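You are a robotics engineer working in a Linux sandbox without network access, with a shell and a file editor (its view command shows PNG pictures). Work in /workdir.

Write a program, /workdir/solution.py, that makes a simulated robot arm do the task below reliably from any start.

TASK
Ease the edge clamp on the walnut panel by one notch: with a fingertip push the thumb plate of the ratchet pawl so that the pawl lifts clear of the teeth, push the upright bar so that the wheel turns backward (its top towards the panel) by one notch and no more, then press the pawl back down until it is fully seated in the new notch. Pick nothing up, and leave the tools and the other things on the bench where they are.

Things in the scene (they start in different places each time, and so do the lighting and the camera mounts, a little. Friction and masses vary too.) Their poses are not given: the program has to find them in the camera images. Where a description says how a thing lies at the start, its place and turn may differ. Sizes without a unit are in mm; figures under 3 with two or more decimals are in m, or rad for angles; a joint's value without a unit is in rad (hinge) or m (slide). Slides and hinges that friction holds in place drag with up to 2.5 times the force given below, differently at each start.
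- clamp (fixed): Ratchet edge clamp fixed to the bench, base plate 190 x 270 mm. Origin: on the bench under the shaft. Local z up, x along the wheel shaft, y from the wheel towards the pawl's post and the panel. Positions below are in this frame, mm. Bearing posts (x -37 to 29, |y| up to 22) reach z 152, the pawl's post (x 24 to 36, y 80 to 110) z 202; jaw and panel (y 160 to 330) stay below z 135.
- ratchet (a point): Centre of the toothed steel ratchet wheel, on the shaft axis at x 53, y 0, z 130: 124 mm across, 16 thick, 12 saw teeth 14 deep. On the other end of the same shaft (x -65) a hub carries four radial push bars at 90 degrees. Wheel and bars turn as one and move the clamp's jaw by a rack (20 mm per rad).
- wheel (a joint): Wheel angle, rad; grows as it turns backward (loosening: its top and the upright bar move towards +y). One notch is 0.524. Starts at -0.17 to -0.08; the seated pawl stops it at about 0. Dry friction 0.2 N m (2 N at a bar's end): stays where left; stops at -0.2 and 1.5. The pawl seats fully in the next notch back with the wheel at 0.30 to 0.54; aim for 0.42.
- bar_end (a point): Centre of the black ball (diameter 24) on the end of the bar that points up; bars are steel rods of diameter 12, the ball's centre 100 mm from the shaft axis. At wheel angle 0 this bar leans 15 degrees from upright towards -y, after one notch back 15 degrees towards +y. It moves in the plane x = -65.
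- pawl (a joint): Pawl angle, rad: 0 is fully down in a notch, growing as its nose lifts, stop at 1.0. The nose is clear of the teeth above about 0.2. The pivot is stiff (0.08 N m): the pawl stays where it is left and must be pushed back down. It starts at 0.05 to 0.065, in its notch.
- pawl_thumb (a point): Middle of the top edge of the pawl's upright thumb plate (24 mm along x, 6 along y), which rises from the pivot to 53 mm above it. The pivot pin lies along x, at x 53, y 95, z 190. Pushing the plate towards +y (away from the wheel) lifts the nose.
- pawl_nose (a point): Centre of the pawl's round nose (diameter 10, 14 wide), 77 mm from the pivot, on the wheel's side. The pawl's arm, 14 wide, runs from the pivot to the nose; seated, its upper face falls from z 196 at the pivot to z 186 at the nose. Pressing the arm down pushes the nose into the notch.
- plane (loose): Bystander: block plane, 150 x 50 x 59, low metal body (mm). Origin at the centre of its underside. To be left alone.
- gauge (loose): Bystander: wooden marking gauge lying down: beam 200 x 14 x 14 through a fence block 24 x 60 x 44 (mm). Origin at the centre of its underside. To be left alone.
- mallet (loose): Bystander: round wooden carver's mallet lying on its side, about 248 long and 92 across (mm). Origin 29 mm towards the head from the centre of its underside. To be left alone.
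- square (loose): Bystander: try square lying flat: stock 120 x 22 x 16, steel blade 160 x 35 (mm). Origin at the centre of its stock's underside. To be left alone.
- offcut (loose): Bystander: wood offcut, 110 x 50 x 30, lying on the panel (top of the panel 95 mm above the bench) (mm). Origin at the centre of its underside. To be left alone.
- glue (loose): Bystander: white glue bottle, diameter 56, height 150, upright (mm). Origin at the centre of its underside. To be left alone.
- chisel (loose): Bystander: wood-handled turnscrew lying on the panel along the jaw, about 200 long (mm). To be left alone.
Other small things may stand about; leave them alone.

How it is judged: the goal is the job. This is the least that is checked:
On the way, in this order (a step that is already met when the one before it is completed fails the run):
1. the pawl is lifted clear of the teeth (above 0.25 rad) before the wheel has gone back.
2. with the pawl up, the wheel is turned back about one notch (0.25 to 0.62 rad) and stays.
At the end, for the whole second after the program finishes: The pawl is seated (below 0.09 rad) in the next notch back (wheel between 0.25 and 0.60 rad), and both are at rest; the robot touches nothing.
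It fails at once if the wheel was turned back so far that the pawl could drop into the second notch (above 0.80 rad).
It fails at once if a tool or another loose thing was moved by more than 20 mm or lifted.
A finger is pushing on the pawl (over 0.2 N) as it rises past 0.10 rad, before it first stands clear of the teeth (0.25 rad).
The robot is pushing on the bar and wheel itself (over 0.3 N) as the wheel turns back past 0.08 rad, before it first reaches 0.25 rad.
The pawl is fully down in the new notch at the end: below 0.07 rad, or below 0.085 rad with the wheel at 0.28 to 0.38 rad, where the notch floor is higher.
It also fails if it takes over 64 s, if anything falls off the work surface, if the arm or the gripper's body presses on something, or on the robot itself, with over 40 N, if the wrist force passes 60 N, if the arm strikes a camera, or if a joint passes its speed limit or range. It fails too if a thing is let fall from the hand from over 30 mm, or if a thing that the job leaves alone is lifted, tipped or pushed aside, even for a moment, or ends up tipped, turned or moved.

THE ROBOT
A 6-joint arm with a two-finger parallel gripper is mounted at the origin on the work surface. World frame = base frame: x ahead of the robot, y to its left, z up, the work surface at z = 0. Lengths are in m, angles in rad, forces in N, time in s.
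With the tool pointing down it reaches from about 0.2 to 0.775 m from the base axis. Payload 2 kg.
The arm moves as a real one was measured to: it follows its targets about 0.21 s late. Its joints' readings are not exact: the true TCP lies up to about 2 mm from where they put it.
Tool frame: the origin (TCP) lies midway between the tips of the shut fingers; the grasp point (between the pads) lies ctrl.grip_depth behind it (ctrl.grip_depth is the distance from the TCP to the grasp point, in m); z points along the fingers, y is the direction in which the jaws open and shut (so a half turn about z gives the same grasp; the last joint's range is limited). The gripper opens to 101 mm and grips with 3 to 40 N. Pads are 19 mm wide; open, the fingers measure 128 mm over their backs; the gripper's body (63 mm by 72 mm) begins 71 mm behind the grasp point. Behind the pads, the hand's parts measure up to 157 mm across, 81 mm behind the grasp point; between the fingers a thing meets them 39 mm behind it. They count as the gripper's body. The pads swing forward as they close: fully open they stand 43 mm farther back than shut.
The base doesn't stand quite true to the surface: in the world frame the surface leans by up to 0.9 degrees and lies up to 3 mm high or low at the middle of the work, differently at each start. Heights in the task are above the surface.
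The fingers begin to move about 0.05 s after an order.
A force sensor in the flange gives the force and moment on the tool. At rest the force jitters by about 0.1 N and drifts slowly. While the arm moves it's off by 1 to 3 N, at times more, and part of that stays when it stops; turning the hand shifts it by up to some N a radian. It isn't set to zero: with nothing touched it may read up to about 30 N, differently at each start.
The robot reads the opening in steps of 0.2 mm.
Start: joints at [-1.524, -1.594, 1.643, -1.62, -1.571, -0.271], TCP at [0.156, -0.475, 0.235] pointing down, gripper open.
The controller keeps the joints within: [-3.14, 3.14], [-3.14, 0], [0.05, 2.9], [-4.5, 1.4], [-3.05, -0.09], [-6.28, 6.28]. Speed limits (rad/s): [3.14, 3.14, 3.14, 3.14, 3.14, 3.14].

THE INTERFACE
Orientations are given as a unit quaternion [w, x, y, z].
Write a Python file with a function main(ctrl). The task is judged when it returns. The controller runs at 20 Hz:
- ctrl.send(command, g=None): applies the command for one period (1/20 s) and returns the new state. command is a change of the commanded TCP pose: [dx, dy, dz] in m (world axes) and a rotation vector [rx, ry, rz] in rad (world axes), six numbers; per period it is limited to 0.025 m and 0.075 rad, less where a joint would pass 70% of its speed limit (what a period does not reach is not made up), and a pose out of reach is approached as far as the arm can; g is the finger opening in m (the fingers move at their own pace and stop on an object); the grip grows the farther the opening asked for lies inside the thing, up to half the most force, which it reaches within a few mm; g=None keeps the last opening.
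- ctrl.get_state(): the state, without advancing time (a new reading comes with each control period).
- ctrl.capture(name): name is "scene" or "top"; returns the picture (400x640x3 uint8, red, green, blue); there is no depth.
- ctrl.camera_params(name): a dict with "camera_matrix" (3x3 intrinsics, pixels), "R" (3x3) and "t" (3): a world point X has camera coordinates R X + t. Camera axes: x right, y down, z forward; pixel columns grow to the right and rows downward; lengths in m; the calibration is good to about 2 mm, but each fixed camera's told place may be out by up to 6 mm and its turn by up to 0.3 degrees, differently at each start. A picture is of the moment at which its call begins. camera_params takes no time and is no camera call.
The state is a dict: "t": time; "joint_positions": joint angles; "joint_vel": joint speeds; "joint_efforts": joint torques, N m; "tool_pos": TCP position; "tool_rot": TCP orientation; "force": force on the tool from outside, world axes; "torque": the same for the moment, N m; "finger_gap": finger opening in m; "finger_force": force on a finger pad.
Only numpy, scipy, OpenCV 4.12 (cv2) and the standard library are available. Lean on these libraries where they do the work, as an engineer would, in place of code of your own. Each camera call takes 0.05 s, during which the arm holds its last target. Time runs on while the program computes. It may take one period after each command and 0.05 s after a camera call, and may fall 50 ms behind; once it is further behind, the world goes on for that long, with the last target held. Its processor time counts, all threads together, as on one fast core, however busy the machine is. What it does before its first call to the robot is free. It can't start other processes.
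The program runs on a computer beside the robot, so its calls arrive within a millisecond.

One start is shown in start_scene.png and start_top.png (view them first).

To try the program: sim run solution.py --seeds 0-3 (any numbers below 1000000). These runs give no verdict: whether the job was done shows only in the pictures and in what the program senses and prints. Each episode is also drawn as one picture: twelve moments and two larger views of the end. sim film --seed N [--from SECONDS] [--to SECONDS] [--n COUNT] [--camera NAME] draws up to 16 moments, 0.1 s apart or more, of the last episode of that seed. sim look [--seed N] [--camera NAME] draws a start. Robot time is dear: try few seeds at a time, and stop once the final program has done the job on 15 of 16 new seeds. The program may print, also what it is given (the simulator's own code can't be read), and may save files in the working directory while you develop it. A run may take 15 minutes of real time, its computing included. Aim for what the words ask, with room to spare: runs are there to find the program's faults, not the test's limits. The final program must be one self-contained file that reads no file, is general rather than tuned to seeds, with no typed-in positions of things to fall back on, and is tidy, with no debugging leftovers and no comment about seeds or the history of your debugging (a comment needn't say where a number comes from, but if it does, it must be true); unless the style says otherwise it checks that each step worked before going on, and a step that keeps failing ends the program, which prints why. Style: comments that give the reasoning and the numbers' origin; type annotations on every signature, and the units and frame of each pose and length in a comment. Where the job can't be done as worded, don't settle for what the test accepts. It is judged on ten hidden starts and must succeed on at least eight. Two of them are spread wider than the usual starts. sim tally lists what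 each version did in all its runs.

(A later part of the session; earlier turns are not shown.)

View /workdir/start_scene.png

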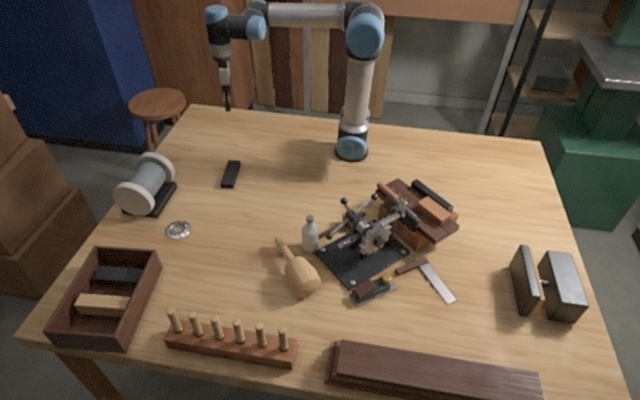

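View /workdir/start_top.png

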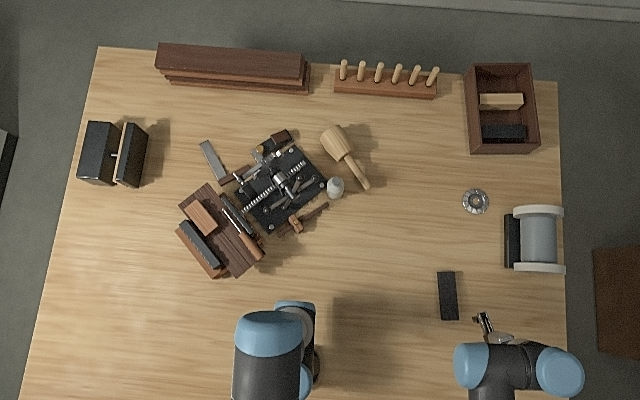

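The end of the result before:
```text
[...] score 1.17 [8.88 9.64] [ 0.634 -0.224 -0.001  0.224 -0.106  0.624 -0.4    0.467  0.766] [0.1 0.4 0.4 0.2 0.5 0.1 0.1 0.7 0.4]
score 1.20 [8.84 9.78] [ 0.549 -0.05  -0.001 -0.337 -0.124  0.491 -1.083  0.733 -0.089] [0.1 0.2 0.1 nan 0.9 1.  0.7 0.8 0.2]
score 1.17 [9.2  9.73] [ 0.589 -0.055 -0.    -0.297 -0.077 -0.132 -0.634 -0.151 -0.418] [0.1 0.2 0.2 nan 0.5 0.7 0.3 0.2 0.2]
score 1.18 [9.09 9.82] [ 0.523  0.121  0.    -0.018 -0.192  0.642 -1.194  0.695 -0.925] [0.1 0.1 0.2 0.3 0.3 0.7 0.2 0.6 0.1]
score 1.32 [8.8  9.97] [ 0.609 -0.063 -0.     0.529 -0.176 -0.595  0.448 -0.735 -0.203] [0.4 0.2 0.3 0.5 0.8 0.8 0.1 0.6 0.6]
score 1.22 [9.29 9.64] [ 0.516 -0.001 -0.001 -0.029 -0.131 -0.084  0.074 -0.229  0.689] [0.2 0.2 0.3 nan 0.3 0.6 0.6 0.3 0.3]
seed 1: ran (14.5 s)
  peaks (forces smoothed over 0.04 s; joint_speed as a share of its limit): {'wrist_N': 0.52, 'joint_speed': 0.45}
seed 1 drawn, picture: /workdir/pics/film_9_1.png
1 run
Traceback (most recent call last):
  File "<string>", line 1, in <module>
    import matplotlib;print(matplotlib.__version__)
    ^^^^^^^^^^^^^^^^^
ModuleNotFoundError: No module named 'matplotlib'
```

```bash
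cd /workdir; cat > v3.py <<'E'
import pickle,cv2,numpy as np
np.set_printoptions(suppress=True,precision=2,linewidth=200)
L,ims,P=pickle.load(open('e1.pkl','rb'))
def pr(X):
    q=P['camera_matrix']@(P['R']@X+P['t']);return q[:2]/q[2]
c=pr(np.array([.6,0,.52])).astype(int)-[40,45];S=10;out=[]
for im in ims:
    im=cv2.resize(255*(im[c[1]:c[1]+90,c[0]:c[0]+80]/255)**.7,None,fx=S,fy=S,interpolation=cv2.INTER_CUBIC).clip(0,255).astype('u1')
    for z in range(0,130,20):
        for y in range(-40,41,20):
            cv2.circle(im,tuple(((pr(np.array([.6,y/1e3,.45+z/1e3]))-c+.5)*S).astype(int)),2,(255,0,0),-1)
    out.append(im)
cv2.imwrite('a.png',np.hstack(out)[...,::-1])
for r in L[:130:5]:print(r[0],(r[4:7]-r[1:4])*1e3,r[7:10],r[13:]*[1e3,1])
for r in L[125::2]:print(r[0],(r[1:4]-[.6,0,.45])*1e3,(r[4:7]-[.6,0,.45])*1e3,r[7:10])
E
python3 v3.py
```

View /workdir/a.png

View /workdir/pics/film_9_1.png

```text
0.05 [-0.02 -0.02 -0.  ] [  2.26 -14.28  -6.32] [100.74   0.  ]
0.3 [-3.24 -3.43 -1.61] [  2.01 -14.26  -6.51] [78.62  0.  ]
0.55 [-13.19 -14.13  -6.46] [  2.25 -13.76  -6.14] [38.76  0.  ]
0.8 [-26.58 -28.86 -13.02] [  1.55 -15.34  -6.64] [6.79 0.  ]
1.05 [-39.43 -43.64 -19.44] [  0.42 -15.1   -5.4 ] [-0.  0.]
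1.3 [-48.92 -55.24 -24.38] [  0.92 -14.84  -4.59] [-0.  0.]
1.55 [-53.59 -61.44 -26.84] [  1.26 -13.82  -6.33] [-0.  0.]
1.8 [-52.82 -61.   -26.1 ] [  0.1  -13.38  -4.52] [-0.  0.]
2.05 [-46.43 -53.77 -22.39] [  1.01 -14.32  -5.98] [-0.  0.]
2.3 [-35.29 -40.9  -16.62] [  2.75 -14.15  -6.11] [-0.  0.]
2.55 [-21.73 -25.2  -10.07] [  0.97 -14.25  -7.22] [-0.  0.]
2.8 [ -9.12 -10.62  -4.26] [  0.69 -14.99  -5.47] [-0.  0.]
3.05 [-1.66 -1.96 -0.78] [  0.81 -15.37  -6.71] [-0.  0.]
3.3 [-0.16 -0.21 -0.11] [  0.34 -15.37  -6.49] [-0.  0.]
3.55 [-0.02 -0.02 -0.01] [  0.81 -14.82  -6.44] [-0.  0.]
3.95 [ 0.   -0.01 -0.  ] [  0.72 -15.1   -6.56] [-0.  0.]
4.2 [0. 0. 0.] [  0.57 -15.24  -6.61] [-0.  0.]
4.45 [-0. -0.  0.] [  0.76 -15.23  -6.24] [-0.  0.]
4.7 [ 0.  0. -0.] [  2.57 -15.43  -7.29] [-0.  0.]
4.95 [-0.   -0.01  0.01] [  2.54 -14.2   -6.89] [-0.  0.]
5.2 [ 0.   -0.01  0.  ] [  3.96 -11.28  -6.43] [-0.  0.]
5.45 [-0.  0. -0.] [ 4.86 -9.71 -6.95] [-0.  0.]
5.7 [ 0.    0.01 -0.  ] [ 4.13 -8.63 -7.06] [-0.  0.]
5.95 [ 0.   -0.01 -0.  ] [ 3.75 -7.56 -6.89] [-0.  0.]
6.2 [-0.    0.01  0.  ] [ 4.02 -7.44 -6.45] [-0.  0.]
6.45 [ 0.    0.   -0.01] [ 3.96 -7.74 -6.65] [-0.  0.]
6.45 [-0.  0.  0.] [ 0.    0.   -0.01] [ 3.96 -7.74 -6.65]
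6.55 [-0.  0.  0.] [-0.01 -0.    0.01] [ 4.09 -7.6  -6.65]
6.65 [-0.  0.  0.] [-0.  0. -0.] [ 3.88 -7.53 -6.64]
6.9 [-0.   0.5  0. ] [0.01 0.01 0.  ] [ 3.89 -7.68 -6.67]
7.0 [-0.  1.  0.] [ 0.    0.22 -0.  ] [ 4.11 -7.62 -6.58]
7.1 [-0.   1.5  0. ] [ 0.    0.57 -0.01] [ 4.09 -7.81 -6.61]
7.2 [-0.  2.  0.] [ 0.    1.03 -0.  ] [ 3.93 -7.9  -6.62]
7.3 [-0.   2.5  0. ] [ 0.    1.5  -0.01] [ 4.01 -8.09 -6.86]
7.4 [-0.  3.  0.] [ 0.01  1.98 -0.01] [ 4.32 -8.03 -6.47]
7.5 [-0.   3.5  0. ] [-0.    2.48  0.01] [ 4.03 -7.72 -6.13]
7.6 [-0.  4.  0.] [0.   2.97 0.  ] [ 4.23 -7.67 -6.46]
7.7 [-0.   4.5  0. ] [-0.    3.47  0.  ] [ 4.42 -8.05 -6.42]
7.8 [-0.  5.  0.] [0.   3.97 0.  ] [ 4.18 -7.89 -5.82]
7.9 [-0.  5.  0.] [-0.    4.47  0.  ] [ 4.37 -7.85 -6.4 ]
8.0 [-0.  5.  0.] [-0.    4.76  0.  ] [ 4.46 -7.75 -6.1 ]
8.1 [-0.  5.  0.] [-0.    4.91 -0.  ] [ 4.43 -7.97 -6.16]
8.2 [-0.  5.  0.] [ 0.    4.96 -0.  ] [ 4.66 -7.71 -6.43]
8.3 [-0.  5.  0.] [-0.    4.98 -0.01] [ 4.49 -7.92 -6.2 ]
8.4 [-0.  5.  0.] [0.   4.99 0.  ] [ 4.67 -7.89 -6.2 ]
8.5 [-0.   5.   0.5] [-0.    4.99  0.02] [ 4.85 -7.83 -6.23]
8.6 [-0.  5.  1.] [-0.03  5.02  0.21] [ 4.27 -7.49 -6.5 ]
8.7 [-0.   5.   1.5] [-0.    5.01  0.57] [ 4.26 -7.77 -6.44]
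8.8 [-0.  5.  2.] [-0.    4.99  1.02] [ 4.24 -7.72 -6.67]
8.9 [-0.   5.   2.5] [-0.01  5.    1.5 ] [ 4.24 -7.72 -6.35]
9.0 [-0.  5.  3.] [-0.    5.01  1.99] [ 4.3  -7.8  -6.48]
9.1 [-0.   5.   3.5] [-0.    5.01  2.48] [ 4.22 -7.79 -6.65]
9.2 [-0.  5.  4.] [0.01 5.   2.98] [ 4.5  -7.64 -6.44]
9.3 [-0.   5.   4.5] [-0.    5.01  3.48] [ 4.51 -7.4  -6.44]
9.4 [-0.  5.  5.] [-0.    5.01  3.98] [ 4.27 -7.55 -6.89]
9.5 [-0.  5.  5.] [0.01 5.   4.46] [ 4.43 -7.55 -6.8 ]
9.6 [-0.  5.  5.] [0.01 5.   4.76] [ 4.51 -7.48 -6.42]
9.7 [-0.  5.  5.] [0.02 4.99 4.9 ] [ 4.41 -7.55 -6.42]
9.8 [-0.  5.  5.] [0.01 5.   4.95] [ 4.19 -7.62 -6.32]
9.9 [-0.  5.  5.] [0.01 5.   4.98] [ 4.34 -7.69 -6.42]
10.0 [-0.  5.  5.] [0.   5.   4.99] [ 4.33 -7.52 -6.58]
10.1 [-0.  7.  5.] [-0.    5.08  4.99] [ 4.31 -7.58 -6.69]
10.2 [-0.  9.  5.] [0.   5.86 4.99] [ 4.71 -7.76 -6.07]
10.3 [-0. 11.  5.] [0.01 7.3  4.99] [ 4.95 -8.11 -6.55]
10.4 [-0. 13.  5.] [0.   9.07 5.  ] [ 4.66 -7.66 -6.63]
10.5 [-0. 15.  5.] [-0.   10.97  5.01] [ 4.76 -7.68 -6.46]
10.6 [-0. 17.  5.] [ 0.   12.94  4.99] [ 5.11 -7.8  -6.72]
10.7 [-0. 19.  5.] [ 0.01 14.93  4.99] [ 4.33 -7.95 -6.21]
10.8 [-0. 21.  5.] [ 0.   16.91  5.  ] [ 4.06 -7.48 -6.54]
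10.9 [-0. 23.  5.] [ 0.01 18.91  5.  ] [ 4.65 -7.6  -6.07]
11.0 [-0. 25.  5.] [ 0.01 20.92  5.  ] [ 4.42 -8.28 -6.49]
11.1 [-0. 25.  5.] [-0.   22.83  5.  ] [ 4.26 -7.69 -6.36]
11.2 [-0. 25.  5.] [-0.   24.06  5.01] [ 4.46 -7.74 -6.35]
11.3 [-0. 25.  5.] [ 0.   24.61  5.  ] [ 4.21 -7.82 -6.73]
11.4 [-0. 25.  5.] [ 0.01 24.84  5.  ] [ 4.56 -7.93 -6.48]
11.5 [-0. 25.  5.] [-0.   24.94  5.01] [ 4.48 -7.96 -6.62]
11.6 [-0. 25.  5.] [-0.   24.98  5.  ] [ 4.48 -7.83 -6.43]
11.7 [-0. 25.  7.] [-0.05 25.    5.06] [ 4.29 -8.16 -6.76]
11.8 [-0. 25.  9.] [-0.03 25.    5.87] [ 4.41 -7.84 -6.76]
11.9 [-0. 25. 11.] [-0.01 25.    7.33] [ 4.3  -7.5  -6.18]
12.0 [-0. 25. 13.] [ 0.01 24.99  9.11] [ 4.96 -8.37 -7.07]
12.1 [-0. 25. 15.] [ 0.02 25.   11.01] [ 4.89 -7.33 -7.25]
12.2 [-0. 25. 17.] [ 0.03 25.   12.98] [ 4.42 -7.2  -6.66]
12.3 [-0. 25. 19.] [ 0.03 25.   14.96] [ 4.59 -7.4  -6.21]
12.4 [-0. 25. 21.] [ 0.03 24.99 16.97] [ 4.52 -8.05 -6.28]
12.5 [-0. 25. 23.] [ 0.04 25.   18.96] [ 4.12 -7.35 -6.13]
12.6 [-0. 25. 25.] [ 0.05 24.98 20.97] [ 4.28 -7.3  -6.19]
12.7 [-0. 25. 25.] [ 0.06 24.98 22.89] [ 4.12 -7.52 -5.71]
12.8 [-0. 25. 25.] [ 0.07 24.98 24.08] [ 4.39 -7.55 -6.47]
12.9 [-0. 25. 25.] [ 0.04 24.99 24.6 ] [ 4.75 -7.32 -6.57]
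13.0 [-0. 25. 25.] [ 0.03 25.   24.82] [ 4.49 -7.86 -6.62]
13.1 [-0. 25. 25.] [ 0.01 24.99 24.94] [ 4.49 -7.73 -6.62]
13.2 [-0. 25. 25.] [ 0.   25.   24.97] [ 4.28 -7.89 -6.55]
```

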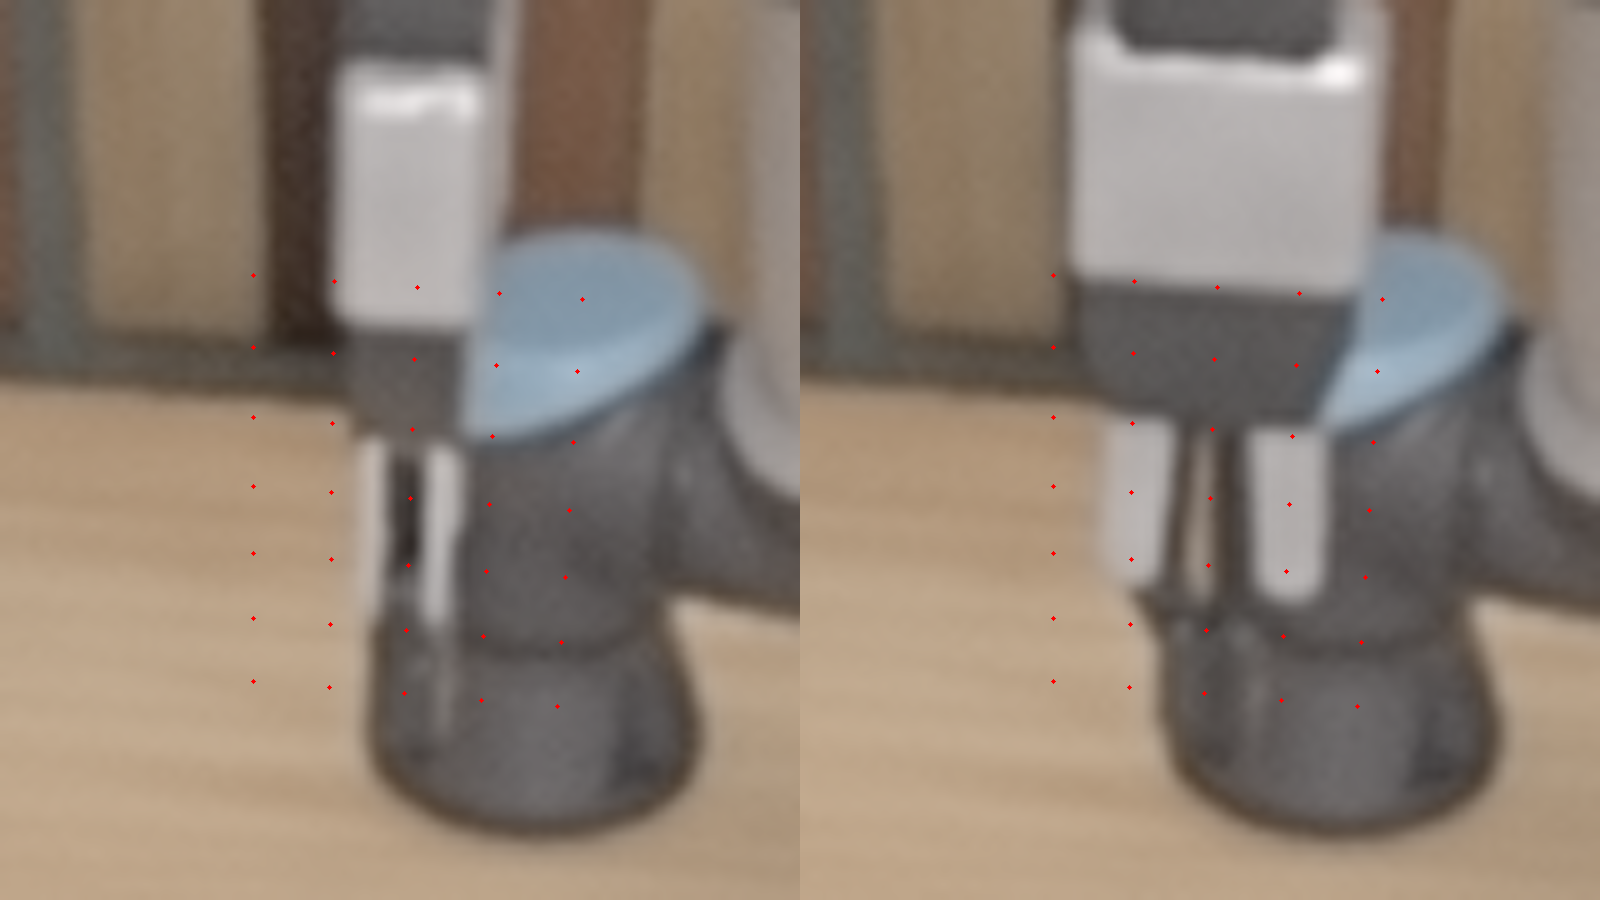

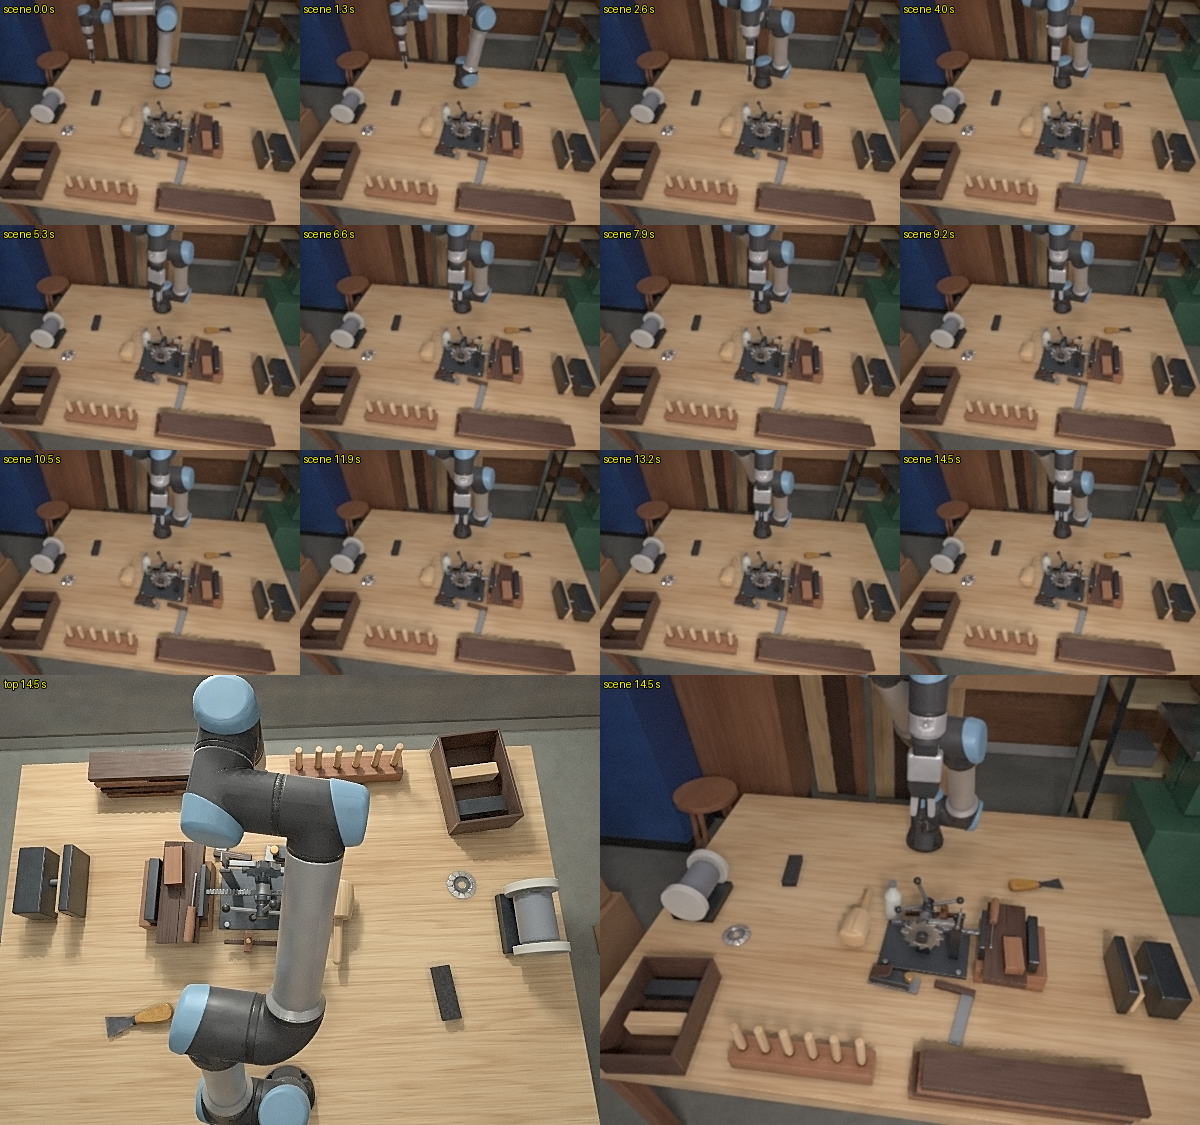

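```bash
cd /workdir; cat > solution.py <<'E'
"""Ease the ratchet edge clamp by one notch, using the shut fingers as a single fingertip.

1. Both cameras locate the clamp to some millimetres.
2. A touch on the seated pawl gives the true height, and the height that means "seated".
3. A touch on the thumb plate gives the true y; the push goes on from there and lifts the pawl.
4. The bar is pushed over, and the scene camera checks the wheel angle.
5. The pawl is pressed down, and must stop at the height found in step 2.

Units are m, rad, N and s. "World" is the robot's base frame. "Clamp" is the task's clamp frame:
origin on the bench under the shaft, x along the shaft, y towards the panel, z up.
"""
from __future__ import annotations

from dataclasses import dataclass
from typing import Any

import cv2
import numpy as np
from numpy.typing import ArrayLike
from scipy import ndimage
from scipy.optimize import least_squares
from scipy.spatial.transform import Rotation

# ---- Geometry from the task description (m, clamp frame; angles in rad) ----
PLATE_HALF = np.array([0.095, 0.135])
SHAFT_Z = 0.130
BAR_X, BAR_LENGTH, BALL_RADIUS = -0.065, 0.100, 0.012
BAR_LEAN = np.radians(15)            # towards -y, at wheel angle 0
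PAWL_X, PIVOT_Y, PIVOT_Z = 0.053, 0.095, 0.190
PAWL_LENGTH = 0.077
ARM_TOP_AT_PIVOT, ARM_TOP_AT_NOSE = 0.196, 0.186
THUMB_HALF_THICKNESS = 0.003
PAWL_START = 0.058                   # middle of 0.05 to 0.065
WHEEL_START = -0.125                 # middle of -0.17 to -0.08
FINGER_HALF = 0.0095                 # half a pad's width; this side of the fingers does the pushing

# ---- Geometry triangulated from the two cameras' pictures (m, clamp frame) ----
PLATE_MID_Y, PLATE_TOP = 0.006, 0.012
BOLTS = np.array([[x, y, 0.015] for x in (-0.082, 0.082) for y in (-0.1035, 0.1165)])

# ---- Plan (TCP places in m, clamp frame; angles in rad) ----
TRAVEL_Z = 0.270        # 27 mm over the tallest part, the thumb plate
PRESS_Y = 0.040         # on the pawl's arm: a long lever, yet 5 mm clear of the teeth
THUMB_LEVER = 0.035     # fingertip above the pivot: 18 mm under the plate's top, 23 over the post
BAR_PUSH_Z = 0.212      # the ball's centre (z 221 to 230) stays on the flat side of the pads
SEARCH = 0.014          # a camera's line of sight may be out by 6 mm + 0.3 degrees at 1.3 m = 13 mm
PAWL_GOAL, PAWL_CLEAR = 0.50, 0.35       # the task asks for 0.25
WHEEL_GOAL, WHEEL_TOLERANCE = 0.43, 0.045  # keeps to the deep part of the notch, 0.38 to 0.54
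SEAT_TOLERANCE = 0.0008  # 0.018 rad at the 45 mm lever, about the spread of the notch's floor

# ---- Forces (N) ----
TOUCH_FORCE = 1.3       # over the noise at touching speed (0.3), under the pawl's least drag (2.3)
SEAT_FORCE = 9.0        # twice the pawl's greatest drag at the pressing point, 0.2 N m / 45 mm
BLOCKED_FORCE = 15.0    # pawl and bar drag with 6 at most, and the moving sensor errs by 3

# ---- Timing (s) and speeds (m/s) ----
PERIOD = 0.05
TRAVEL_SPEED, PUSH_SPEED, TOUCH_SPEED = 0.15, 0.02, 0.005
ATTEMPTS = 3

X, Y, Z = np.eye(3)


class StepFailed(Exception):
    """A step could not be done or confirmed; the message says why."""


@dataclass
class Frame:
    """The clamp's pose: origin in m (world) and yaw in rad about the world's z."""

    origin: np.ndarray
    yaw: float

    @property
    def rotation(self) -> np.ndarray:
        """Matrix that takes clamp axes to world axes."""
        return Rotation.from_euler("z", self.yaw).as_matrix()

    def to_world(self, points: ArrayLike) -> np.ndarray:
        """Points (m, clamp) -> points (m, world)."""
        return np.asarray(points) @ self.rotation.T + self.origin

    def to_clamp(self, points: ArrayLike) -> np.ndarray:
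        """Points (m, world) -> points (m, clamp)."""
        return (np.asarray(points) - self.origin) @ self.rotation


# ------------------------------------------------------------------ seeing


class View:
    """One camera's picture, averaged over a few shots against noise, with its calibration."""

    def __init__(self, ctrl: Any, name: str) -> None:
        self.image = np.mean([ctrl.capture(name) for _ in range(3)], axis=0).astype(np.float32)
        # Contrast in log brightness hardly depends on the lighting.
        self.brightness = np.log(self.image.mean(axis=2) + 10.0)
        params = ctrl.camera_params(name)
        self.matrix = params["camera_matrix"] @ np.c_[params["R"], params["t"]]

    def project(self, points: np.ndarray) -> np.ndarray:
        """Points (m, world) -> pixels (column, row)."""
        q = points @ self.matrix[:, :3].T + self.matrix[:, 3]
        return q[..., :2] / q[..., 2:]

    def bolt_map(self) -> np.ndarray:
        """Response to bright spots of about 5 px; the top-hat removes the bright bench nearby."""
        disc = cv2.getStructuringElement(cv2.MORPH_ELLIPSE, (7, 7))
        spots = cv2.morphologyEx(blur(self.brightness, 0.7), cv2.MORPH_TOPHAT, disc)
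        return blur(spots, 1.2)

    def ball_map(self) -> np.ndarray:
        """Response to dark discs of about 8 px, the balls' size in the scene picture."""
        return blur(self.brightness, 4.0) - blur(self.brightness, 2.2)


@dataclass
class Sighting:
    """The clamp as the cameras see it."""

    frame: Frame
    wheel: float              # rad
    scene_shift: np.ndarray   # px, the scene camera's calibration error at the clamp


def blur(layer: np.ndarray, sigma: float) -> np.ndarray:
    """Gaussian blur, sigma in px."""
    return cv2.GaussianBlur(layer, (0, 0), sigma)


def sample(layer: np.ndarray, pixels: np.ndarray) -> np.ndarray:
    """Interpolated values of a one-channel picture at pixels (column, row)."""
    return ndimage.map_coordinates(layer, [pixels[..., 1], pixels[..., 0]], order=1, mode="nearest")


def find_peak(layer: np.ndarray, near: np.ndarray, radius: float) -> np.ndarray:
    """Pixel of the strongest response within radius (px) of near; NaN if there is no clear peak."""
    steps = np.arange(-radius, radius + 0.01, 0.1)
    pixels = (near + np.stack(np.meshgrid(steps, steps), axis=-1)).astype(np.float32)
    values = cv2.remap(layer, pixels, None, cv2.INTER_CUBIC)
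    best = np.unravel_index(values.argmax(), values.shape)
    on_rim = min(best) == 0 or max(best) == len(steps) - 1
    # Balls and bolts in plain view respond with 0.15 to 0.9.
    return np.full(2, np.nan) if on_rim or values[best] < 0.12 else pixels[best]


def ball_centres(wheel: ArrayLike) -> np.ndarray:
    """Centres (m, clamp) of the upright ball and its two neighbours at wheel angles (rad)."""
    lean = np.asarray(wheel)[..., None] - BAR_LEAN + np.array([0, 1, -1]) * np.pi / 2
    return np.stack([np.full_like(lean, BAR_X), BAR_LENGTH * np.sin(lean),
                     SHAFT_Z + BAR_LENGTH * np.cos(lean)], axis=-1)


def find_plate(views: list[View]) -> Frame:
    """Rough pose, from the base plate: a dark grey rectangle of known size amid warm wood."""
    cell = 0.005
    # A map of all the bench that the arm can reach in front of it (m, world).
    axes = np.arange(0.1, 1.05, cell), np.arange(-0.65, 0.65, cell), [PLATE_TOP]
    grid = np.stack(np.meshgrid(*axes, indexing="ij"), axis=-1)[:, :, 0]
    plate_like = np.zeros(grid.shape[:2], np.float32)
    for view in views:
        pixels = view.project(grid)
        rgb = view.image
        warmth = sample((rgb[..., 0] - rgb[..., 2]) / (rgb.sum(axis=2) + 30), pixels)
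        light = sample(view.brightness, pixels)
        # Both are taken against the median, which is bare bench, to cancel the lighting.
        plate_like += (np.clip((np.median(warmth) - warmth) / 0.08, 0, 1)
                       * np.clip((np.median(light) - light) / 0.4, 0, 1))

    steps = np.arange(-42, 43) * cell
    offsets = np.stack(np.meshgrid(steps, steps, indexing="ij"), axis=-1)
    matches = []
    for yaw in np.radians(np.arange(-90, 90, 2)):
        turned = offsets @ Frame(np.zeros(3), yaw).rotation[:2, :2]
        beyond = (np.abs(turned) - PLATE_HALF).max(axis=-1)
        # The plate's rim counts extra, as the mechanism hides its middle.
        inside, band = beyond < 0, np.abs(beyond) < 0.025
        rim, around = inside & band, ~inside & band
        kernel = (inside / inside.sum() + rim / rim.sum()) / 2 - around / around.sum()
        score = cv2.filter2D(plate_like, -1, kernel.astype(np.float32))
        matches.append((score.max(), yaw, grid.reshape(-1, 3)[score.argmax()] * (X + Y)))
    _, yaw, middle = max(matches, key=lambda match: match[0])

    # The rectangle leaves a half turn open: the dark walnut panel lies on the +y side.
    panel = [[x, y, 0.095] for x in np.linspace(-0.1, 0.1, 11) for y in np.linspace(0.2, 0.3, 6)]
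    frames = [Frame(Frame(middle, a).to_world(-PLATE_MID_Y * Y), a) for a in (yaw, yaw + np.pi)]
    return min(frames, key=lambda frame: sum(
        np.median(sample(view.brightness, view.project(frame.to_world(panel)))) for view in views))


def fit_clamp(scene: View, top: View) -> Sighting | None:
    """Fit pose and wheel angle to the bolts and balls; None if too few of them agree."""
    # From the side only the two bolts at +x are in plain view; from above the balls lack contrast.
    layers = [top.bolt_map()] * 4 + [scene.bolt_map()] * 2 + [scene.ball_map()] * 3

    def predict(p: np.ndarray) -> np.ndarray:
        """p: origin (m, world), yaw, wheel (rad), top and scene camera shifts (px) -> pixels."""
        frame = Frame(p[:3], p[3])
        from_side = np.vstack([BOLTS[2:], ball_centres(p[4])])
        return np.vstack([top.project(frame.to_world(BOLTS)) + p[5:7],
                          scene.project(frame.to_world(from_side)) + p[7:9]])

    def residuals(p: np.ndarray, seen: np.ndarray) -> np.ndarray:
        """Misses in units of 0.4 px, Cauchy-weighted against false peaks, then the priors."""
        miss = np.nan_to_num(predict(p) - seen).ravel() / 0.4
        # The stated errors come to about 1.3 px for a camera and 3 mm for the bench's height.
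        return np.r_[np.sign(miss) * np.sqrt(2 * np.log1p(miss**2 / 2)), p[5:] / 1.3, p[2] / 0.003]

    rough = find_plate([scene, top])
    p = np.r_[rough.origin, rough.yaw, WHEEL_START, np.zeros(4)]
    for radius in (5.5, 2.5):
        seen = np.array([find_peak(layer, near, radius) for layer, near in zip(layers, predict(p))])
        p = least_squares(residuals, p, args=(seen,), x_scale=[0.003] * 3 + [0.02] * 2 + [1] * 4).x
    agrees = np.linalg.norm(predict(p) - seen, axis=1) < 1.5
    if agrees[:4].sum() < 2 or agrees[6:].sum() < 2 or agrees.sum() < 6:
        return None
    return Sighting(Frame(p[:3], p[3]), p[4], p[7:9])


def locate_clamp(ctrl: Any) -> Sighting:
    """Find the clamp while the arm still stands aside."""
    for _ in range(ATTEMPTS):
        sighting = fit_clamp(View(ctrl, "scene"), View(ctrl, "top"))
        if sighting is not None:
            return sighting
    raise StepFailed("the clamp's bolts and balls were not found in the pictures")


def see_wheel(ctrl: Any, sighting: Sighting) -> float:
    """Wheel angle (rad) that puts the three balls on the darkest discs of the scene picture."""
    angles = np.arange(-0.25, 0.9, 0.004)   # less than the bars' quarter turn, so unambiguous
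    for _ in range(ATTEMPTS):
        scene = View(ctrl, "scene")
        pixels = scene.project(sighting.frame.to_world(ball_centres(angles))) + sighting.scene_shift
        response = sample(scene.ball_map(), pixels).mean(axis=1)
        if response.max() > 0.12:
            return float(angles[response.argmax()])
    raise StepFailed("the bars were not found in the scene picture")


# ------------------------------------------------------------------ moving


class Finger:
    """The shut gripper, pointing down. All places are of the TCP, in m, clamp frame."""

    def __init__(self, ctrl: Any, frame: Frame) -> None:
        self.ctrl = ctrl
        self.frame = frame
        self.state = ctrl.get_state()
        self.target = self.state["tool_pos"].copy()   # commanded TCP (m, world)

    @property
    def place(self) -> np.ndarray:
        """Measured TCP (m, clamp)."""
        return self.frame.to_clamp(self.state["tool_pos"])

    @property
    def force(self) -> np.ndarray:
        """Force on the tool (N, clamp axes), the sensor's offset included."""
        return self.state["force"] @ self.frame.rotation

    def step(self, shift: ArrayLike = (0, 0, 0), turn: ArrayLike = (0, 0, 0)) -> None:
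        """One period: shift the target (m, clamp axes) and turn it (rad, world axes)."""
        shift = self.frame.rotation @ shift
        self.target += shift
        self.state = self.ctrl.send(np.r_[shift, turn], g=0.0)

    def settle(self) -> None:
        """Wait out the arm's lag of 0.21 s, which leaves about 1% of it after 0.5 s."""
        for _ in range(10):
            self.step()

    def glide(self, goal: ArrayLike, speed: float, turn: ArrayLike = (0, 0, 0)) -> None:
        """Go straight to goal (m, clamp) at a mean speed (m/s), turning by turn (rad, world)."""
        shift, turn = goal - self.frame.to_clamp(self.target), np.asarray(turn)
        # At least 0.4 s, and turning at 0.6 rad/s on average, well within the command limits.
        duration = max(np.linalg.norm(shift) / speed, np.linalg.norm(turn) / 0.6, 0.4)
        eased = (1 - np.cos(np.linspace(0, np.pi, int(duration / PERIOD) + 2))) / 2
        offset = self.force
        for share in np.diff(eased):
            self.step(share * shift, share * turn)
            # Turning the hand shifts the sensor's offset, so the guard works only without it.
            if not turn.any() and -(self.force - offset) @ shift > BLOCKED_FORCE * np.linalg.norm(shift):
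                self.step(self.place - self.frame.to_clamp(self.target))
                raise StepFailed(f"the fingers were blocked at {np.round(self.place, 3)} m (clamp frame)")

    def go(self, goal: ArrayLike, speed: float = TRAVEL_SPEED, turn: ArrayLike = (0, 0, 0)) -> None:
        """As glide, then stop and make sure of being within 1 mm of goal (m, clamp)."""
        for _ in range(ATTEMPTS):
            self.glide(goal, speed, turn)
            self.settle()
            if np.linalg.norm(self.place - goal) < 0.001:
                return
            # The controller drops what it cannot reach in a period, so start again from the reading.
            self.target, turn = self.state["tool_pos"].copy(), (0, 0, 0)
        raise StepFailed(f"the arm cannot reach {np.round(goal, 3)} m (clamp frame)")

    def rise(self) -> None:
        """Straight up to the travel height."""
        x, y, _ = self.frame.to_clamp(self.target)
        self.glide([x, y, TRAVEL_Z], TRAVEL_SPEED)

    def hop(self, goal: ArrayLike, speed: float = TRAVEL_SPEED / 2) -> None:
        """Up, across and down, the last at speed (m/s), to goal (m, clamp)."""
        self.rise()
        self.go([goal[0], goal[1], TRAVEL_Z])
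        self.go(goal, speed)

    def arrive(self, goal: ArrayLike) -> None:
        """From the start pose to goal (m, clamp), setting the jaws' axis along the shaft."""
        now = Rotation.from_quat(self.state["tool_rot"], scalar_first=True)
        turns = [(Rotation.from_euler("xz", [np.pi, self.frame.yaw + side]) * now.inv()).as_rotvec()
                 for side in (np.pi / 2, -np.pi / 2)]
        self.rise()
        self.go(goal, turn=min(turns, key=np.linalg.norm))

    def touch(self, direction: np.ndarray, travel: float, force: float) -> np.ndarray | None:
        """Creep along direction (clamp axes) until it is resisted with force (N); back off 2 mm.

        Returns the TCP (m, clamp) at which the force was passed, or None after travel (m).
        """
        readings = []
        for _ in range(5):
            self.step()
            readings.append(self.force)
        offset = np.mean(readings, axis=0)
        contact = None
        for _ in range(int(travel / (TOUCH_SPEED * PERIOD))):
            self.step(direction * TOUCH_SPEED * PERIOD)
            load = -(self.force - offset) @ direction
            if load < force:
                contact = None
            elif contact is None and load < 2 * force:
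                contact = self.place   # may be noise: it takes a second reading to count
            else:
                contact = self.place if contact is None else contact
                # In one step, as the target runs 1 mm ahead of the arm and would go on loading it.
                self.step(contact - 0.002 * direction - self.frame.to_clamp(self.target))
                self.settle()
                return contact
        return None


# ------------------------------------------------------------------ the job


def seated_z() -> float:
    """TCP z (m, clamp) on the seated pawl; the fingertip's +y edge meets the sloping arm first."""
    along = (PIVOT_Y - PRESS_Y - FINGER_HALF) / PAWL_LENGTH
    return ARM_TOP_AT_PIVOT + along * (ARM_TOP_AT_NOSE - ARM_TOP_AT_PIVOT)


def thumb_y(pawl: float) -> float:
    """TCP y (m, clamp) at which the fingertip meets the thumb plate at a pawl angle (rad)."""
    return PIVOT_Y + THUMB_LEVER * np.tan(pawl) - THUMB_HALF_THICKNESS / np.cos(pawl) - FINGER_HALF


def feel_seat(finger: Finger) -> None:
    """Press on the still seated pawl, and correct the frame's height to match."""
    finger.go([PAWL_X, PRESS_Y, seated_z() + SEARCH], TRAVEL_SPEED / 2)
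    contact = finger.touch(-Z, 2 * SEARCH, SEAT_FORCE)
    if contact is None:
        raise StepFailed("the pawl's arm was not felt where the cameras put it")
    error = contact[2] - seated_z()
    finger.frame = Frame(finger.frame.to_world(error * Z), finger.frame.yaw)
    print(f"pawl felt {1000 * error:+.1f} mm in z from where it was seen")


def lift_pawl(finger: Finger) -> None:
    """Feel for the thumb plate, correct the frame's y to match, and push the plate over."""
    z = PIVOT_Z + THUMB_LEVER
    finger.go([PAWL_X, thumb_y(PAWL_START) - SEARCH, z], TRAVEL_SPEED / 2)
    contact = finger.touch(Y, 2 * SEARCH, TOUCH_FORCE)
    if contact is None:
        raise StepFailed("the thumb plate was not felt where the cameras put it")
    error = contact[1] - thumb_y(PAWL_START)
    finger.frame = Frame(finger.frame.to_world(error * Y), finger.frame.yaw)
    print(f"thumb plate felt {1000 * error:+.1f} mm in y from where it was seen")

    for _ in range(ATTEMPTS):
        finger.go([PAWL_X, thumb_y(PAWL_GOAL), z], PUSH_SPEED)
        # Let go and feel for the plate again: that shows where the pawl stays by itself.
        finger.go([PAWL_X, thumb_y(PAWL_CLEAR), z], PUSH_SPEED)
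        contact = finger.touch(Y, thumb_y(PAWL_GOAL) - thumb_y(PAWL_CLEAR) + 0.004, TOUCH_FORCE)
        if contact is not None:
            angles = np.linspace(0, 1, 101)
            pawl = np.interp(contact[1], thumb_y(angles), angles)
            if pawl > (PAWL_CLEAR + PAWL_GOAL) / 2:
                print(f"pawl lifted to {pawl:.2f} rad")
                return
    raise StepFailed("the pawl was not felt standing clear of the teeth")


def turn_wheel(finger: Finger, sighting: Sighting) -> None:
    """Push the upright bar's ball until the camera shows the wheel in the next notch."""
    wheel, aim = sighting.wheel, WHEEL_GOAL
    for _ in range(ATTEMPTS):
        # An overshoot is pushed back from the other side.
        side = np.sign(WHEEL_GOAL - wheel)
        start, end = ball_centres([wheel, aim])[:, 0, 1] - side * (BALL_RADIUS + FINGER_HALF)
        finger.hop([BAR_X, start - side * 0.010, BAR_PUSH_Z])
        finger.go([BAR_X, end, BAR_PUSH_Z], PUSH_SPEED)
        # Off the ball before rising, so that the rubber pads do not drag it along.
        finger.go([BAR_X, end - side * 0.008, BAR_PUSH_Z])
        finger.rise()
        finger.settle()
        wheel = see_wheel(finger.ctrl, sighting)
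        print(f"wheel turned to {wheel:.3f} rad")
        if abs(wheel - WHEEL_GOAL) < WHEEL_TOLERANCE:
            return
        # Make up the miss, but by no more than keeps even a wrong reading inside the notch.
        aim = WHEEL_GOAL + np.clip(aim - wheel, -0.08, 0.08)
    raise StepFailed(f"the wheel stands at {wheel:.2f} rad, not at {WHEEL_GOAL}")


def seat_pawl(finger: Finger) -> None:
    """Press the pawl's arm down until it stops hard as low as it lay in the old notch."""
    finger.go([PAWL_X, PRESS_Y, TRAVEL_Z])
    finger.glide([PAWL_X, PRESS_Y, 0.235], TRAVEL_SPEED / 2)   # the lifted nose reaches z 0.222
    for _ in range(ATTEMPTS):
        finger.go([PAWL_X, PRESS_Y, seated_z() + 0.004], PUSH_SPEED)
        # Off the arm, so that the touch takes the sensor's offset with nothing touched.
        finger.go([PAWL_X, PRESS_Y, seated_z() + 0.006], PUSH_SPEED)
        contact = finger.touch(-Z, 0.010, SEAT_FORCE)
        if contact is not None and contact[2] - seated_z() < SEAT_TOLERANCE:
            print(f"pawl seated, {1000 * (contact[2] - seated_z()):+.1f} mm from its height in the old notch")
            return
    raise StepFailed("the pawl does not come to a stop at the bottom of the notch")


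def main(ctrl: Any) -> None:
    """Do the job, or stop clear of the clamp and print why it could not be done."""
    finger = None
    try:
        sighting = locate_clamp(ctrl)
        print(f"clamp at {np.round(sighting.frame.origin, 3)} m, yaw {sighting.frame.yaw:.2f} rad, "
              f"wheel at {sighting.wheel:.3f} rad")
        finger = Finger(ctrl, sighting.frame)
        finger.arrive([PAWL_X, PRESS_Y, TRAVEL_Z])
        feel_seat(finger)
        lift_pawl(finger)
        turn_wheel(finger, sighting)
        seat_pawl(finger)
        finger.rise()
        finger.settle()
        wheel = see_wheel(ctrl, sighting)
        print(f"done: wheel at {wheel:.3f} rad")
    except StepFailed as failure:
        print(f"stopped: {failure}")
        if finger is not None:
            finger.rise()
            finger.settle()
E
cat > mkdev.py <<'E'
s=open('solution.py').read()
s+='''
_main=main
def main(ctrl):
    import pickle,time,os
    log=[];ims=[]
    class C:
        def __getattr__(s,k): return getattr(ctrl,k)
        def capture(s,n):
            im=ctrl.capture(n);ims.append((ctrl.get_state()['t'],n,im));return im
    st=Finger.step;fr=[]
    def step(self,*a,**k):
        st(self,*a,**k);log.append(np.r_[self.state['t'],self.frame.to_clamp(self.target)*1e3,self.place*1e3,self.force,self.state['joint_positions']])
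    Finger.step=step
    try:_main(C())
    finally:
        os.makedirs('logs',exist_ok=True);n='logs/l_%d.pkl'%time.time_ns()
        pickle.dump((np.array(log),ims,{k:ctrl.camera_params(k) for k in('scene','top')}),open(n,'wb'));print(n)
'''
open('dev.py','w').write(s)
E
python3 mkdev.py; sim run dev.py --seeds 0
```

```text
seed 0: ran (39.29 s, 0.24 s of it while the program computed)
  peaks (forces smoothed over 0.04 s; joint_speed as a share of its limit): {'wrist_N': 15.03, 'joint_speed': 0.21}
  printed:
    clamp at [ 0.545 -0.147  0.002] m, yaw -0.08 rad, wheel at -0.169 rad
    pawl felt +2.6 mm in z from where it was seen
    thumb plate felt -3.0 mm in y from where it was seen
    pawl lifted to 0.48 rad
    wheel turned to 0.394 rad
    pawl seated, -1.2 mm from its height in the old notch
    done: wheel at 0.442 rad
    logs/l_1799217605450934600.pkl
seed 0 drawn, picture: /workdir/pics/film_10_0.png
1 run
```

View /workdir/pics/film_10_0.png

```bash
cd /workdir; cat > pl.py <<'E'
import pickle,sys,glob,cv2,numpy as np
np.set_printoptions(suppress=True,precision=2,linewidth=200)
f=sys.argv[1] if len(sys.argv)>1 and sys.argv[1]!='-' else sorted(glob.glob('logs/*'))[-1]
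L,ims,P=pickle.load(open(f,'rb'))
W=1900;im=np.full((1000,W,3),255,'u1');t=L[:,0];X=t/t[-1]*(W-20)+10
F=L[:,7:10]-np.median(L[100:,7:10],0)
for k in range(-15,21,5):cv2.line(im,(0,750-k*15),(W,750-k*15),(220,220,220));cv2.putText(im,str(k),(0,750-k*15),0,.4,0)
for k in range(0,int(t[-1])+1,2):x=int(k/t[-1]*(W-20)+10);cv2.line(im,(x,0),(x,1000),(230,230,230));cv2.putText(im,str(k),(x,995),0,.4,0)
for i,c in enumerate([(0,0,255),(0,150,0),(255,0,0)]):
    cv2.polylines(im,[np.c_[X,750-F[:,i]*15].astype('i4')],False,c)
    cv2.polylines(im,[np.c_[X,300-(L[:,4+i]-[0,0,150][i])*2].astype('i4')],False,c)
cv2.imwrite('a.png',im)
for a in sys.argv[2:]:
    a,b=map(float,a.split(':'))
    for r,ff in zip(L,F):
        if a<=r[0]<=b:print(r[:7],ff)
    print()
E
python3 pl.py
```

View /workdir/a.png

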